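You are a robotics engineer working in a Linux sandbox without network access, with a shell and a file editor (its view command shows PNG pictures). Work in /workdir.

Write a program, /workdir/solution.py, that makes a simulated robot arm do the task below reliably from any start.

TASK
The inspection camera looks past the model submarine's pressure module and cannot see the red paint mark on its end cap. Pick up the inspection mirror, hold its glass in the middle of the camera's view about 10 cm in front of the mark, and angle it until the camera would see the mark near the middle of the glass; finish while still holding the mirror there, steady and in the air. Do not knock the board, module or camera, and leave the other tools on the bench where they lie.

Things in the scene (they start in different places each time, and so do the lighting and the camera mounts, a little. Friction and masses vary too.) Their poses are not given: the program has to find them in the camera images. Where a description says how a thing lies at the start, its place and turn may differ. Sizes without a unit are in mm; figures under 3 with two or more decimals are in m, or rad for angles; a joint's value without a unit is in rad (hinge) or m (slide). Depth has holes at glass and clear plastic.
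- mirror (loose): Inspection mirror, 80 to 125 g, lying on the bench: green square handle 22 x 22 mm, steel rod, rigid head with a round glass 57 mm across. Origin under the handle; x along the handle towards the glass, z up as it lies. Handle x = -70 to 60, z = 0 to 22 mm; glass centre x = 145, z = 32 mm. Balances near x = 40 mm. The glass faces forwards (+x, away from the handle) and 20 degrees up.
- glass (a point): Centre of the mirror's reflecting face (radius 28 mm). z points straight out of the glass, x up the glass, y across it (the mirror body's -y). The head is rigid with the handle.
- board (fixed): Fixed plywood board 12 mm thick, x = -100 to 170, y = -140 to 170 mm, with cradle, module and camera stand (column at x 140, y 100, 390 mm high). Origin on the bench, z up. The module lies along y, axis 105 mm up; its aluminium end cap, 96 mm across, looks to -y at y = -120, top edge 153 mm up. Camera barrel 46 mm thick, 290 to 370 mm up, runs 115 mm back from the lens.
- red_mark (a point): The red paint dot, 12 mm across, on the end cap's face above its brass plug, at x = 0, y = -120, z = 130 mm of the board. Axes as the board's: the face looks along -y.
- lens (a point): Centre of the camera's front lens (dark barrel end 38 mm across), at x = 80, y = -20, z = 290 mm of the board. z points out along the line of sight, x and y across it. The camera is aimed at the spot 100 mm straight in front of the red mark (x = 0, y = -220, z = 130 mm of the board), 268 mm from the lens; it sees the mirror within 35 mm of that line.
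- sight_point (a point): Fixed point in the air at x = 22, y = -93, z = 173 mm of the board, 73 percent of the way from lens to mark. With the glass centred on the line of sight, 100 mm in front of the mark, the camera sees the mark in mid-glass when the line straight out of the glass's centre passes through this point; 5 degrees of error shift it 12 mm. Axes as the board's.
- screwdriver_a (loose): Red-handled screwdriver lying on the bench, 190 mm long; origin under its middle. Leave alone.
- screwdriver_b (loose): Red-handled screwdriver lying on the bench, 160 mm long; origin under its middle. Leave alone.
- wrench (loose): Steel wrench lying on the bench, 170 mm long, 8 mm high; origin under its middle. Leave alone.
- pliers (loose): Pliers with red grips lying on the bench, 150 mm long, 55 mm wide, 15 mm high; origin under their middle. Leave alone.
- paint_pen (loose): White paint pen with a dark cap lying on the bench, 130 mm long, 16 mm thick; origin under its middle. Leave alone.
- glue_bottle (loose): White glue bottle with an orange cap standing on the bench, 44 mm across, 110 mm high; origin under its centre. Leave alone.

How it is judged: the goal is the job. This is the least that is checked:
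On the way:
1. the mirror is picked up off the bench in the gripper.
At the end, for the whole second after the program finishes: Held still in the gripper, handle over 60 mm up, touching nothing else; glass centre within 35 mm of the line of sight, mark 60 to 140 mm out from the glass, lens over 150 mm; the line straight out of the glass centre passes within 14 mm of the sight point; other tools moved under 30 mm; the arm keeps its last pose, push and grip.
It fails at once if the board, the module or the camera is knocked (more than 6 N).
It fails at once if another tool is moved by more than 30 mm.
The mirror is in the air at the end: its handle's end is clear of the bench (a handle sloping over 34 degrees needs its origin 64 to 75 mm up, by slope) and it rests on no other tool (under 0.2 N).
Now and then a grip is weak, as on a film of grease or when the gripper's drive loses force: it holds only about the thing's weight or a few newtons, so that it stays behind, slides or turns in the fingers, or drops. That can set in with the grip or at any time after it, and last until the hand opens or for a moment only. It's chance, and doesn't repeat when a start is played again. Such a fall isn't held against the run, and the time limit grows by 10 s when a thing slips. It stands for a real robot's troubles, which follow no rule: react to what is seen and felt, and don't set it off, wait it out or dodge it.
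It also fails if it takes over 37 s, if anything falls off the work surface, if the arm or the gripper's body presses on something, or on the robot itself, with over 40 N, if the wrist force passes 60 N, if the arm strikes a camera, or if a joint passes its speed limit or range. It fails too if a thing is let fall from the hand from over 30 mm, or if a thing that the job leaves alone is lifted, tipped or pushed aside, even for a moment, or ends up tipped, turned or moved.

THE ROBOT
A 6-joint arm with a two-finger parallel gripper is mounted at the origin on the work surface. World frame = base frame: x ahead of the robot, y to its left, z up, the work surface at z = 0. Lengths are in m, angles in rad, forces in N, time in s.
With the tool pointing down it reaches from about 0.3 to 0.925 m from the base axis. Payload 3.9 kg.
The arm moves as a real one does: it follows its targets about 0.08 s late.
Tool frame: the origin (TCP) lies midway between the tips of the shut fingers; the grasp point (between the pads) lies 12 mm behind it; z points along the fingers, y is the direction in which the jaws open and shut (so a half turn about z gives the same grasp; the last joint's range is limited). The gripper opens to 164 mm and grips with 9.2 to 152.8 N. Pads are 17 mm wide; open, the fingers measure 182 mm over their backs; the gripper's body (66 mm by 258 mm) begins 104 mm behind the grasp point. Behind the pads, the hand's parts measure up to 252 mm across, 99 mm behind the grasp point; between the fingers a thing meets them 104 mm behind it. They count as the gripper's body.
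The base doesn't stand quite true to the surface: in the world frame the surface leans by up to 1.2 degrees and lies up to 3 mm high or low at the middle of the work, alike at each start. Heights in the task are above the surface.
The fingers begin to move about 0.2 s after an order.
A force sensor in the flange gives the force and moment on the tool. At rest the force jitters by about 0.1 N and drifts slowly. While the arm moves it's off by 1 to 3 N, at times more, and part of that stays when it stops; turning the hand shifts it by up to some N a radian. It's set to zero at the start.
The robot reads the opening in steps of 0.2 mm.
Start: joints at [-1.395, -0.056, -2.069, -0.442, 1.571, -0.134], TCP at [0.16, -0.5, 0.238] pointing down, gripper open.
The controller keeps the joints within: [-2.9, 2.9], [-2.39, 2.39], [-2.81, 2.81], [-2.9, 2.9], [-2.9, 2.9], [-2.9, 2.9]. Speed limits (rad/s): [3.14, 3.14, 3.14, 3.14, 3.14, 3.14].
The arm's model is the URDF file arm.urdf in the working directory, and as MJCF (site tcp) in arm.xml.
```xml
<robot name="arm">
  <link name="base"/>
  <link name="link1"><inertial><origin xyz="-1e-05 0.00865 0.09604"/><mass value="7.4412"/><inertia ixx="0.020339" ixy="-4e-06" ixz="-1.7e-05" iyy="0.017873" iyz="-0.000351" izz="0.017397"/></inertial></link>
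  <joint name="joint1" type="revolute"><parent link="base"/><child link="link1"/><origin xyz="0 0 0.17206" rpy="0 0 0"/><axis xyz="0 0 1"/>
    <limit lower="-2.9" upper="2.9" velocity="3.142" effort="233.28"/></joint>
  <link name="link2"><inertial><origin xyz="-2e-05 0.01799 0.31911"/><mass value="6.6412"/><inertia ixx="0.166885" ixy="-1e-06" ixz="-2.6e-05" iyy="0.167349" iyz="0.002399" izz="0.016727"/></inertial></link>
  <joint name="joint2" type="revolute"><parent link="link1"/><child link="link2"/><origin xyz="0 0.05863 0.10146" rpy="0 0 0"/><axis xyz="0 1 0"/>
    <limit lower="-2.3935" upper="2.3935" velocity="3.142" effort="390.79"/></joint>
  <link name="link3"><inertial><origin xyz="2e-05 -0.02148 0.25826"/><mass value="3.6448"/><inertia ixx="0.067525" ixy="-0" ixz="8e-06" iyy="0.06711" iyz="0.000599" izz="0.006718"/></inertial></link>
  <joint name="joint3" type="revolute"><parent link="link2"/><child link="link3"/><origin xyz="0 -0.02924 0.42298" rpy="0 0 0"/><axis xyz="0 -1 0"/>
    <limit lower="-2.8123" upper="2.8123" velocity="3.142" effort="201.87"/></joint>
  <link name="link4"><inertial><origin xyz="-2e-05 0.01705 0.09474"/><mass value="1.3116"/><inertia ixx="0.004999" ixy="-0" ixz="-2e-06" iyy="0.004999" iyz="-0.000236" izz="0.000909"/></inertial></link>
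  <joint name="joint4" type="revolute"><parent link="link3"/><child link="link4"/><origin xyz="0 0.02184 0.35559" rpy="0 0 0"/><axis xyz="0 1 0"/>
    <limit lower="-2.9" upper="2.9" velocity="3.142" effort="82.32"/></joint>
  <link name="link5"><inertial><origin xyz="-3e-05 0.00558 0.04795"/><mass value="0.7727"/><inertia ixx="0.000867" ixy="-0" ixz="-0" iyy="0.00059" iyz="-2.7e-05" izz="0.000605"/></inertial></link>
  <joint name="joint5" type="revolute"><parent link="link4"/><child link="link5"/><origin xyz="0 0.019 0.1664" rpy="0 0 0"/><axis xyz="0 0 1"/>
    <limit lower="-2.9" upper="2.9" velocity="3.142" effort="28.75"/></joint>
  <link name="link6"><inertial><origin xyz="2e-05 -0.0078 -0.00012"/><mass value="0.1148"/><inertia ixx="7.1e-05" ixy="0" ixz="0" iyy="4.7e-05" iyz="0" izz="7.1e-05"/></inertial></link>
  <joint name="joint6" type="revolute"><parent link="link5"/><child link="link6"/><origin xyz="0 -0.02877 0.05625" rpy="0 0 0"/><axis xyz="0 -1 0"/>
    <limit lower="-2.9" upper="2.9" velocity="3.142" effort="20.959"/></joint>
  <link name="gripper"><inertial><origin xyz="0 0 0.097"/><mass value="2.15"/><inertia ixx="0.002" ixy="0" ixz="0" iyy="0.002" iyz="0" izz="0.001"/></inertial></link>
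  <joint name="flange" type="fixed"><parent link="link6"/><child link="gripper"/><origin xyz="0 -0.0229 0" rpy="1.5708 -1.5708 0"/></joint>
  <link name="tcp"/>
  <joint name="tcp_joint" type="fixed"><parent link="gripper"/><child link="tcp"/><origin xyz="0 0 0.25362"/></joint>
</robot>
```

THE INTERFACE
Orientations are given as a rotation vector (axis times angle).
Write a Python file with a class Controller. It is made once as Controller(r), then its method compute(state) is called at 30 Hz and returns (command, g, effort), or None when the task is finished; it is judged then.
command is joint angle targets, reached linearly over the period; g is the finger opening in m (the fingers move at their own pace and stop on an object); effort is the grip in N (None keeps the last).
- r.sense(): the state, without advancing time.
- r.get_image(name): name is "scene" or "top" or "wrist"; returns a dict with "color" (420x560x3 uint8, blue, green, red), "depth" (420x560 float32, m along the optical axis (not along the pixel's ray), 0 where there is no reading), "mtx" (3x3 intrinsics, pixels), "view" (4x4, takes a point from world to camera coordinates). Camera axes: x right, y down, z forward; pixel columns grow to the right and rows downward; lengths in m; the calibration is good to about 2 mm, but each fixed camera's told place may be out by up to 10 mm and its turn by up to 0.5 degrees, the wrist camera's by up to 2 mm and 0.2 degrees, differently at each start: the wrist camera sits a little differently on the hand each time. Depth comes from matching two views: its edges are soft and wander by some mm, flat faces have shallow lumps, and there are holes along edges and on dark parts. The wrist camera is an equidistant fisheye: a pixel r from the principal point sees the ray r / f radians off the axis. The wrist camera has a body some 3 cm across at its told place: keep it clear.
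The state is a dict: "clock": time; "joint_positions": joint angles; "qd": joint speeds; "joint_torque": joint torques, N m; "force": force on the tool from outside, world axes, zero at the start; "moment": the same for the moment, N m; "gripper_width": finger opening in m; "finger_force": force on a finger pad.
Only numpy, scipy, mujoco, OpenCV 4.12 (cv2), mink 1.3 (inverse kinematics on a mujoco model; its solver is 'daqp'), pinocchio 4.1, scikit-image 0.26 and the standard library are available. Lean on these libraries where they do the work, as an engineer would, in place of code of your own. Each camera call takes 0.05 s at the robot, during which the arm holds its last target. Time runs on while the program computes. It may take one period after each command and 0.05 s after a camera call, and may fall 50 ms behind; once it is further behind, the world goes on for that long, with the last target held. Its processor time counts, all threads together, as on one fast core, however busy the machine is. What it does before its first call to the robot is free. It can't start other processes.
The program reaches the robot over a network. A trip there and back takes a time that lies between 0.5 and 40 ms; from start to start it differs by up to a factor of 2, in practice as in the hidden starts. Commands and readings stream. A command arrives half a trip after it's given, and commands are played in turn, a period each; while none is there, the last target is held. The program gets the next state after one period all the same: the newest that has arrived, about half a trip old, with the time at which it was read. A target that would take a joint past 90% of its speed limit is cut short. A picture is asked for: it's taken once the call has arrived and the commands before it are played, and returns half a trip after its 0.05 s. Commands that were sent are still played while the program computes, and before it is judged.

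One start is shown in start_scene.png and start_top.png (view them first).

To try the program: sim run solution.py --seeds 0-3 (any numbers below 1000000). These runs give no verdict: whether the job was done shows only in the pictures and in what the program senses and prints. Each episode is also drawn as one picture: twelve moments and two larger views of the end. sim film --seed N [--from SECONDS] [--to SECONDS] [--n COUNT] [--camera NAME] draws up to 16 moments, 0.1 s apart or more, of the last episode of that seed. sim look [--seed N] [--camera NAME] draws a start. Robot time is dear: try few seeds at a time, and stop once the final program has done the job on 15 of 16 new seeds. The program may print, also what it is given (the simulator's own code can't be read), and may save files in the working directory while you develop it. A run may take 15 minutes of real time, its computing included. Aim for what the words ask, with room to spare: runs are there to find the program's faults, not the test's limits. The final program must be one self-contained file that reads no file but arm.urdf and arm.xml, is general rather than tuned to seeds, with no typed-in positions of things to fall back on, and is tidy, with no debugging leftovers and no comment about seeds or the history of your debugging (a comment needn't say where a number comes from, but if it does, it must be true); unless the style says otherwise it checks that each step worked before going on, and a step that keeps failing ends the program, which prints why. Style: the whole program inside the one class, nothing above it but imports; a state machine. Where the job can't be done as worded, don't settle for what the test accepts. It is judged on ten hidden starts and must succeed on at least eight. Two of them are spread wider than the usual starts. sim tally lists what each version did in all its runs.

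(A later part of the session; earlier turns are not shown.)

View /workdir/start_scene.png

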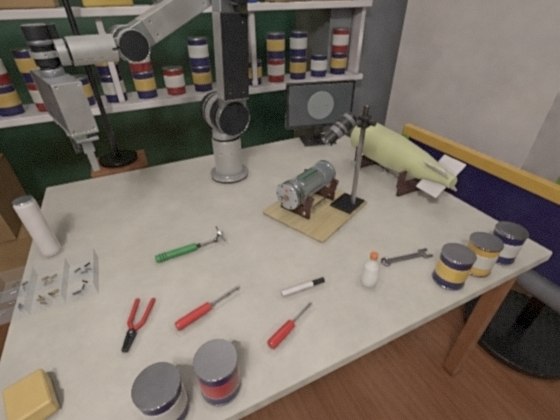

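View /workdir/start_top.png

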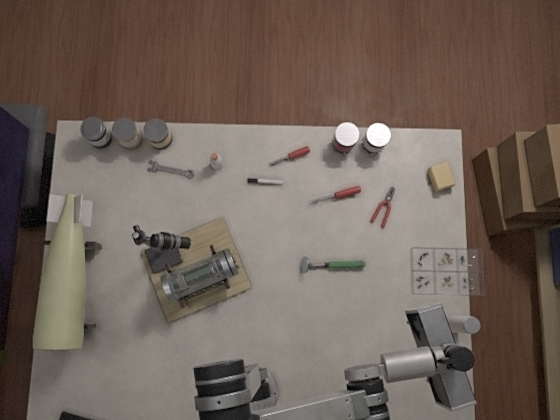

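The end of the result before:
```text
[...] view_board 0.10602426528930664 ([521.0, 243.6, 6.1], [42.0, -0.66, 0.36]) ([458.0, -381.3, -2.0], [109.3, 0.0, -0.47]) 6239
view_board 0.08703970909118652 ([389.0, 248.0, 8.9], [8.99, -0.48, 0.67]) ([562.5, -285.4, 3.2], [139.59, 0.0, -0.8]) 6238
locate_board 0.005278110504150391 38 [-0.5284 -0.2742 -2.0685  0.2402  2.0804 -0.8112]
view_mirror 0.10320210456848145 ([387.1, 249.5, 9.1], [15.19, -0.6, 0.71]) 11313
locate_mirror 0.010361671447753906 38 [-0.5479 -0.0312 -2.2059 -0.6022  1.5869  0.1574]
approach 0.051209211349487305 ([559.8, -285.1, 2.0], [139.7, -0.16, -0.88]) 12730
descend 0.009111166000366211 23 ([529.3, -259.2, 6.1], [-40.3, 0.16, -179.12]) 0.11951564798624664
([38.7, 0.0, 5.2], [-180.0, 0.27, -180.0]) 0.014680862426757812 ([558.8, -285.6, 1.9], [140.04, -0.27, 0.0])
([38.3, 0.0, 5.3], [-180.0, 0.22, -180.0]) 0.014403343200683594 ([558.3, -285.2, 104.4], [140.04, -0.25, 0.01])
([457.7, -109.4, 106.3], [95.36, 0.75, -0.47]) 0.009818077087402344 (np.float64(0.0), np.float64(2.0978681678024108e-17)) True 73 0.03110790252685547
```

```bash
cd /workdir; sim run dev/log.py --seeds 1-5,7,8,11 | grep -v drawn
```

```text
seed 1: ran (11.72 s, 0.16 s of it while the program computed)
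  peaks (forces smoothed over 0.04 s; joint_speed as a share of its limit): {'wrist_N': 4.78, 'joint_speed': 0.5}
  printed:
       board ([521.0, 243.6, 6.1], [42.0, -0.66, 0.36]) -> ([524.8, 237.4, 7.4], [41.8, -0.83, 0.31])
       mirror ([469.8, -399.3, -2.1], [109.05, -0.47, -0.56]) grasp (([40.0, 0.0, 4.0], [-180.0, 0.0, -180.0]), np.float64(0.103))
       6.6 in hand ([40.6, 0.0, 3.5], [180.0, 0.18, 180.0]) 60.0 0.02163 [-0.  -0.1  0.1]
       7.3 in hand ([40.6, 0.0, 3.6], [180.0, 0.19, 180.0]) 60.0 0.02163 [-0.   0.  -1.6]
       9.7 in hand ([40.6, 0.0, 3.5], [180.0, 0.16, 180.0]) 60.0 0.02163 [ 1.7  2.3 -0.8]
       10.2 in hand ([40.7, 0.0, 3.6], [180.0, 0.2, 180.0]) 60.0 0.02163 [ 1.2  1.6 -0.8]
    holding the mirror: glass 0.3 mm from its place, its axis 0.2 mm from the sight point
       locate_board@0.0 locate_mirror@1.9 descend@4.1 close_fingers@5.2 lift@6.0 carry@6.6 aim@7.3 END@10.2
       saved 7
seed 2: ran (11.37 s, 0.16 s of it while the program computed)
  peaks (forces smoothed over 0.04 s; joint_speed as a share of its limit): {'wrist_N': 4.3, 'joint_speed': 0.53}
  printed:
       board ([382.8, 238.7, 2.4], [15.0, -0.3, 0.55]) -> ([371.8, 239.6, 4.1], [17.6, -0.54, 0.45])
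       mirror ([454.4, -346.7, -2.7], [74.36, -0.64, -0.04]) grasp (([40.0, 0.0, 4.0], [180.0, 0.0, 180.0]), np.float64(0.112))
       6.7 in hand ([39.7, 0.0, 3.1], [-180.0, 0.18, -180.0]) 60.0 0.02163 [-1.  -1.4 -0.3]
       7.4 in hand ([40.0, 0.0, 3.2], [-180.0, 0.18, -180.0]) 60.0 0.02163 [-1.1 -1.  -1.1]
       9.4 in hand ([40.0, 0.0, 3.1], [-180.0, 0.17, -180.0]) 60.0 0.02163 [-0.5 -0.3 -0.9]
       9.9 in hand ([40.0, 0.0, 3.0], [-180.0, 0.19, -180.0]) 60.0 0.02163 [-0.3 -0.8 -1. ]
    holding the mirror: glass 0.2 mm from its place, its axis 0.2 mm from the sight point
       locate_board@0.0 locate_mirror@1.6 descend@4.3 close_fingers@5.3 lift@6.2 carry@6.7 aim@7.4 END@9.9
       saved 6
seed 3: ran (11.3 s, 0.1 s of it while the program computed)
  peaks (forces smoothed over 0.04 s; joint_speed as a share of its limit): {'wrist_N': 4.43, 'joint_speed': 0.53}
  printed:
       board ([453.3, 191.5, 6.1], [27.0, -0.59, 0.48]) -> ([443.8, 201.4, 6.5], [31.69, -0.73, 0.46])
       mirror ([506.9, -362.1, -0.8], [84.79, -0.58, -0.34]) grasp (([40.0, 0.0, 4.0], [180.0, 0.0, 180.0]), np.float64(0.088))
       6.6 in hand ([40.8, 0.0, 3.4], [-180.0, 0.31, -180.0]) 60.0 0.02163 [ 0.7 -0.6 -0.4]
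       7.3 in hand ([40.7, 0.0, 3.4], [-180.0, 0.26, -180.0]) 60.0 0.02163 [ 0.5 -1.1 -2. ]
       9.3 in hand ([40.6, 0.0, 3.4], [-180.0, 0.25, -180.0]) 60.0 0.02163 [-0.4  0.5 -1.6]
       9.8 in hand ([40.7, 0.0, 3.3], [-180.0, 0.27, -180.0]) 60.0 0.02163 [-0.3 -0.1 -1.5]
    holding the mirror: glass 0.2 mm from its place, its axis 0.1 mm from the sight point
       locate_board@0.0 locate_mirror@1.6 descend@4.2 close_fingers@5.2 lift@6.1 carry@6.6 aim@7.3 END@9.8
       saved 4
seed 4: ran (11.02 s, 0.12 s of it while the program computed)
  peaks (forces smoothed over 0.04 s; joint_speed as a share of its limit): {'wrist_N': 4.56, 'joint_speed': 0.53}
  printed:
       board ([520.3, 95.6, 2.7], [24.0, -0.51, 0.55]) -> ([539.8, 106.4, 3.7], [17.19, -0.63, 0.59])
       mirror ([509.3, -369.5, -3.3], [85.72, -0.55, -0.3]) grasp (([40.0, -0.0, 4.0], [-180.0, 0.0, -180.0]), np.float64(0.103))
       6.6 in hand ([40.1, -0.0, 3.4], [-180.0, 0.29, -180.0]) 60.0 0.02163 [-0.6  1.9 -0. ]
       7.3 in hand ([40.1, -0.0, 3.4], [-180.0, 0.35, -180.0]) 60.0 0.02163 [-0.2  2.  -1.5]
       9.1 in hand ([40.1, -0.0, 3.4], [-180.0, 0.34, -180.0]) 60.0 0.02163 [-0.2  1.4 -1.2]
       9.5 in hand ([40.1, -0.0, 3.4], [-180.0, 0.33, -180.0]) 60.0 0.02163 [-0.3  1.  -1. ]
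    holding the mirror: glass 0.2 mm from its place, its axis 0.1 mm from the sight point
       locate_board@0.0 locate_mirror@1.6 descend@4.2 close_fingers@5.2 lift@6.1 carry@6.6 aim@7.3 END@9.5
       saved 5
seed 5: ran (12.27 s, 0.11 s of it while the program computed)
  peaks (forces smoothed over 0.04 s; joint_speed as a share of its limit): {'wrist_N': 4.8, 'joint_speed': 0.55}
  printed:
       board ([530.3, 125.6, 0.7], [24.0, -0.46, 0.47]) -> ([537.3, 142.0, 2.4], [22.5, -0.62, 0.47])
       mirror ([362.8, -253.7, -3.0], [73.35, -0.64, -0.1]) grasp (([40.0, 0.0, 4.0], [-180.0, 0.0, -180.0]), np.float64(0.166))
       7.0 in hand ([40.6, -0.0, 2.4], [-180.0, 0.22, -180.0]) 60.0 0.02163 [ 3.  -0.2  0.1]
       7.8 in hand ([40.6, -0.0, 2.4], [-180.0, 0.21, -180.0]) 60.0 0.02163 [ 2.5 -0.2 -1.5]
       10.3 in hand ([40.1, -0.0, 2.5], [-180.0, 0.2, -180.0]) 60.0 0.02163 [ 0.7 -0.1 -1.4]
       10.8 in hand ([40.5, -0.0, 2.5], [-180.0, 0.2, -180.0]) 60.0 0.02163 [ 0.4 -0.1 -0.9]
    holding the mirror: glass 0.1 mm from its place, its axis 0.0 mm from the sight point
       locate_board@0.0 locate_mirror@1.6 descend@4.4 close_fingers@5.6 lift@6.5 carry@7.0 aim@7.8 END@10.8
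       saved 9
seed 7: ran (11.62 s, 0.09 s of it while the program computed)
  peaks (forces smoothed over 0.04 s; joint_speed as a share of its limit): {'wrist_N': 3.97, 'joint_speed': 0.44}
  printed:
       board ([452.8, 298.7, 5.0], [15.0, -0.34, 0.68]) -> ([449.9, 300.8, 5.9], [21.39, -0.66, 0.46])
       mirror ([533.7, -348.4, -2.4], [149.15, -0.01, -0.68]) grasp (([40.0, -0.0, 4.0], [-180.0, 0.0, -180.0]), np.float64(0.108))
       5.6 in hand ([40.1, -0.0, 2.8], [-180.0, 0.25, -180.0]) 60.0 0.02163 [-2.3  1.9  0.4]
       6.3 in hand ([40.0, -0.0, 2.8], [-180.0, 0.23, -180.0]) 60.0 0.02163 [-2.2  1.8 -0.4]
       9.6 in hand ([40.1, -0.0, 2.8], [-180.0, 0.23, -180.0]) 60.0 0.02163 [ 0.2  0.  -0.5]
       10.1 in hand ([40.6, -0.0, 2.8], [-180.0, 0.25, -180.0]) 60.0 0.02163 [ 0.2 -0.2 -0.6]
    holding the mirror: glass 0.7 mm from its place, its axis 0.4 mm from the sight point
       locate_board@0.0 locate_mirror@1.7 descend@3.1 close_fingers@4.2 lift@5.1 carry@5.6 aim@6.3 END@10.1
       saved 10
seed 8: ran (11.14 s, 0.12 s of it while the program computed)
  peaks (forces smoothed over 0.04 s; joint_speed as a share of its limit): {'wrist_N': 4.35, 'joint_speed': 0.53}
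  printed:
       board ([419.8, 163.8, 2.7], [33.0, -0.47, 0.48]) -> ([413.5, 164.1, 4.1], [37.0, -0.67, 0.23])
       mirror ([546.0, -239.3, -0.3], [105.57, -0.5, -0.42]) grasp (([40.0, 0.0, 4.0], [-180.0, 0.0, -180.0]), np.float64(0.105))
       6.7 in hand ([40.7, 0.0, 3.0], [180.0, 0.19, 180.0]) 60.0 0.02163 [-0.1  0.1 -0.7]
       7.4 in hand ([40.0, 0.0, 3.0], [180.0, 0.15, 180.0]) 60.0 0.02163 [-0.4  0.1 -0.8]
       9.1 in hand ([40.5, 0.0, 3.0], [180.0, 0.16, 180.0]) 60.0 0.02163 [ 1.6 -0.3 -0.7]
       9.6 in hand ([40.1, 0.0, 3.0], [180.0, 0.17, 180.0]) 60.0 0.02163 [ 1.2 -0.6 -0.9]
    holding the mirror: glass 0.2 mm from its place, its axis 0.2 mm from the sight point
       locate_board@0.0 locate_mirror@1.7 descend@4.3 close_fingers@5.3 lift@6.2 carry@6.7 aim@7.4 END@9.6
       saved 8
seed 11: ran (17.82 s, 0.11 s of it while the program computed)
  peaks (forces smoothed over 0.04 s; joint_speed as a share of its limit): {'wrist_N': 4.33, 'joint_speed': 0.53}
  printed:
       board ([409.0, 268.1, 2.7], [9.0, -0.17, 0.6]) -> ([432.9, 273.4, 4.6], [14.9, -0.54, 0.39])
       mirror ([450.4, -146.8, -0.1], [81.7, -0.77, -0.07]) grasp (([40.0, 0.0, 4.0], [180.0, 0.0, 180.0]), np.float64(0.128))
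       6.9 in hand ([40.0, -0.0, 3.0], [180.0, 0.07, 180.0]) 60.0 0.02163 [-1.4  0.3 -0.1]
       7.3 in hand ([40.1, -0.0, 2.9], [180.0, 0.03, 180.0]) 11.7 0.021835999999999998 [-1.3  0.4  0.4]
    7.3 s: the grip is weak or the mirror moved in it
       mirror ([450.6, -146.7, 0.0], [82.09, -0.73, -0.08]) grasp (([40.0, 0.0, 4.0], [180.0, 0.0, 180.0]), np.float64(0.128))
       13.2 in hand ([40.0, -0.0, 3.1], [180.0, 0.09, 180.0]) 60.0 0.02163 [-1.1  0.5 -0.1]
       14.0 in hand ([40.0, -0.0, 3.0], [180.0, 0.1, 180.0]) 60.0 0.02163 [-1.   0.5 -1.1]
       15.8 in hand ([40.0, -0.0, 3.1], [180.0, 0.09, 180.0]) 60.0 0.02163 [-0.6  0.1 -0.4]
       16.3 in hand ([39.5, -0.0, 3.0], [180.0, 0.06, 180.0]) 60.0 0.02163 [-0.9 -0.3 -0.7]
    holding the mirror: glass 0.4 mm from its place, its axis 0.4 mm from the sight point
       locate_board@0.0 locate_mirror@1.6 descend@4.4 close_fingers@5.5 lift@6.4 carry@6.9 grip_failed@7.0 release@7.3 withdraw@7.9 find_mirror@8.5 locate_mirror@9.6 descend@10.6 close_fingers@11.8 lift@12.7 carry@13.2 aim@14.0 END@16.3
       saved 11
8 run
```

```bash
cd /workdir; python - <<'E'
import pickle
D=pickle.load(open('data/r11.pkl','rb'))
for n,s in D['trace']:
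    if 6.6<s['clock']<8.5: print(n,round(s['clock'],2),round(s['finger_force'],1),s['gripper_width'],s['force'].round(1))
E
python dev/marg.py 4 5 6 7 8 9 10 11;python dev/chk.py 4 5 6 7 8 9 10 11
```

View /workdir/m.png

```text
lift 6.61 0.0 0.042024 [-1.3  0.5  0.4]
lift 6.64 0.0 0.041818 [-1.3  0.5  0.3]
lift 6.67 0.0 0.039552 [-1.3  0.5  0.3]
lift 6.71 0.0 0.03605 [-1.2  0.5 -0. ]
lift 6.74 0.0 0.031724 [-1.5  0.5  0.3]
lift 6.78 0.0 0.026986 [-1.4  0.6  0.3]
lift 6.81 0.0 0.022248 [-1.4  0.6  0.2]
lift 6.84 60.0 0.02163 [-1.5  0.4 -0.2]
lift 6.88 60.0 0.02163 [-1.5  0.5  0.1]
lift 6.91 60.0 0.02163 [-1.2  0.4  0. ]
carry 6.94 60.0 0.02163 [-1.4  0.3 -0.1]
grip_failed 7.05 17.1 0.021835999999999998 [-1.5  0.6  0.2]
grip_failed 7.08 12.8 0.021835999999999998 [-1.2  0.5  0.3]
grip_failed 7.12 11.9 0.021835999999999998 [-0.9  0.4  0.3]
grip_failed 7.15 11.7 0.021835999999999998 [-1.1  0.6  0.4]
grip_failed 7.18 11.7 0.021835999999999998 [-1.4  0.4  0.4]
grip_failed 7.22 11.7 0.021835999999999998 [-1.3  0.4  0.3]
grip_failed 7.25 11.7 0.021835999999999998 [-1.3  0.6  0.5]
grip_failed 7.28 11.7 0.021835999999999998 [-1.1  0.6  0.4]
release 7.32 11.7 0.021835999999999998 [-1.3  0.4  0.4]
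release 7.42 11.7 0.021835999999999998 [-1.2  0.4  0.8]
release 7.46 11.7 0.021835999999999998 [-1.1 -0.   1.1]
release 7.49 11.7 0.021835999999999998 [-0.9  0.2  1.5]
release 7.53 11.7 0.021835999999999998 [-0.8  0.3  1.4]
release 7.56 11.7 0.021835999999999998 [-1.   0.3  1.6]
release 7.59 11.7 0.021835999999999998 [-0.9  0.4  1.4]
release 7.62 11.7 0.021835999999999998 [-1.   0.   1.5]
release 7.66 11.7 0.021835999999999998 [-1.2  0.   1.5]
release 7.69 11.7 0.021835999999999998 [-1.3  0.1  1.3]
release 7.72 11.7 0.021835999999999998 [-1.5 -0.3  1.2]
release 7.76 11.7 0.021835999999999998 [-1.5 -0.2  1.3]
release 7.79 11.7 0.021835999999999998 [-1.5 -0.2  1.2]
release 7.83 11.7 0.021835999999999998 [-1.4 -0.3  1.1]
release 7.86 11.7 0.021835999999999998 [-1.3 -0.2  1. ]
release 7.89 11.7 0.021835999999999998 [-1.4 -0.2  1. ]
withdraw 7.92 11.7 0.021835999999999998 [-1.5 -0.2  1.4]
withdraw 7.96 11.7 0.021835999999999998 [-1.5 -0.2  0.9]
withdraw 7.99 11.7 0.021835999999999998 [-1.5 -0.2  1.1]
withdraw 8.03 11.7 0.021835999999999998 [-1.5 -0.3  1.2]
withdraw 8.06 11.7 0.021835999999999998 [-1.5 -0.3  1.1]
withdraw 8.09 11.7 0.021835999999999998 [-1.5 -0.4  1.2]
withdraw 8.12 11.7 0.021835999999999998 [-1.5 -0.3  1.3]
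withdraw 8.16 0.0 0.022042 [-0.9  0.2  0.4]
withdraw 8.19 0.0 0.024308 [-1.5  0.4  0.2]
withdraw 8.22 0.0 0.028016 [-1.3  0.3  0.2]
withdraw 8.26 0.0 0.032341999999999996 [-1.5  0.3  0.2]
withdraw 8.29 0.0 0.036668 [-1.3  0.3  0.1]
withdraw 8.32 0.0 0.039346 [-1.2  0.1 -0. ]
withdraw 8.36 0.0 0.040788 [-1.4  0.1  0.2]
withdraw 8.39 0.0 0.041406 [-1.4 -0.   0.2]
withdraw 8.43 0.0 0.041611999999999996 [-1.4  0.4  0.1]
find_mirror 8.46 0.0 0.041818 [-1.5  0.1  0.2]
find_mirror 8.49 0.0 0.042024 [-1.2  0.2  0.2]
4 rough 0.96 [2.9, -13.4] -4.7 | red [-0.6, 0.1, 0.0] vs run -0.2 [ 0.1 -0.1  0.2] wood 0.79 3034 lens 732 | len 0.1292 head [0.0, 0.99] | rough mirror [([-10.0, 3.0], 0), ([-1.0, -2.0], -1)] 305 green 0.13 0.19
5 rough 0.97 [-21.8, -4.6] 6.8 | red [0.1, -0.5, -0.0] vs run -0.3 [-0.   0.1 -0.1] wood 0.8 3153 lens 776 | len 0.1286 head [0.0, 1.0] | rough mirror [([1.0, 13.0], 0), ([-2.0, 4.0], 0)] 288 green 0.2 0.18
6 rough 0.97 [10.3, -4.2] -2.6 | red [-0.9, -0.3, -0.0] vs run -0.5 [ 0.1 -0.3  0.3] wood 0.86 3090 lens 746 | len 0.1292 head [0.0, 0.99] | rough mirror [([5.0, -10.0], 0), ([6.0, 1.0], -1)] 281 green 0.23 0.19
7 rough 0.96 [1.3, 7.2] 0.2 | red [-0.6, 0.1, 0.0] vs run -0.0 [-0.4  0.3 -0.7] wood 0.81 3171 lens 781 | len 0.1284 head [0.0, 0.99] | rough mirror [([21.0, 5.0], 0), ([-6.0, -3.0], 0)] 281 green 0.18 0.15
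8 rough 0.95 [4.9, -4.1] -4.0 | red [-0.2, -0.0, 0.0] vs run -0.1 [ 0.1 -0.1  0.1] wood 0.8 3136 lens 742 | len 0.1294 head [0.0, 0.99] | rough mirror [([-6.0, 4.0], 0), ([-7.0, -9.0], 1)] 299 green 0.15 0.13
9 rough 0.93 [-12.8, -12.5] 1.5 | red [-0.2, -0.3, -0.0] vs run 0.3 [ 0.2 -0.4  0.5] wood 0.79 3141 lens 720 | len 0.1299 head [0.0, 0.99] | rough mirror [([0.0, 3.0], 0), ([-4.0, -6.0], -3)] 298 green 0.23 0.18
10 rough 0.98 [1.9, -3.0] -6.4 | red [-0.5, 0.9, -0.0] vs run -0.6 [-0.3  0.7 -0.9] wood 0.81 3214 lens 681 | len 0.1286 head [0.0, 1.0] | rough mirror [([-4.0, 2.0], 0), ([0.0, -2.0], 1)] 289 green 0.22 0.17
11 rough 0.97 [-24.5, 1.1] -5.9 | red [-0.5, -0.6, -0.0] vs run 0.6 [ 0.1 -0.7  0.8] wood 0.81 3216 lens 761 | len 0.1286 head [0.0, 1.0] | rough mirror [([-4.0, 14.0], 0), ([-12.0, 1.0], -1)] 272 green 0.18 0.17
Traceback (most recent call last):
  File "/workdir/dev/chk.py", line 18, in <module>
    off=np.array([0,0,c.height(c.apply(v0.bench,[*B[:2,3],0]))])
                                       ^^^^^^^^
AttributeError: 'types.SimpleNamespace' object has no attribute 'bench'
```

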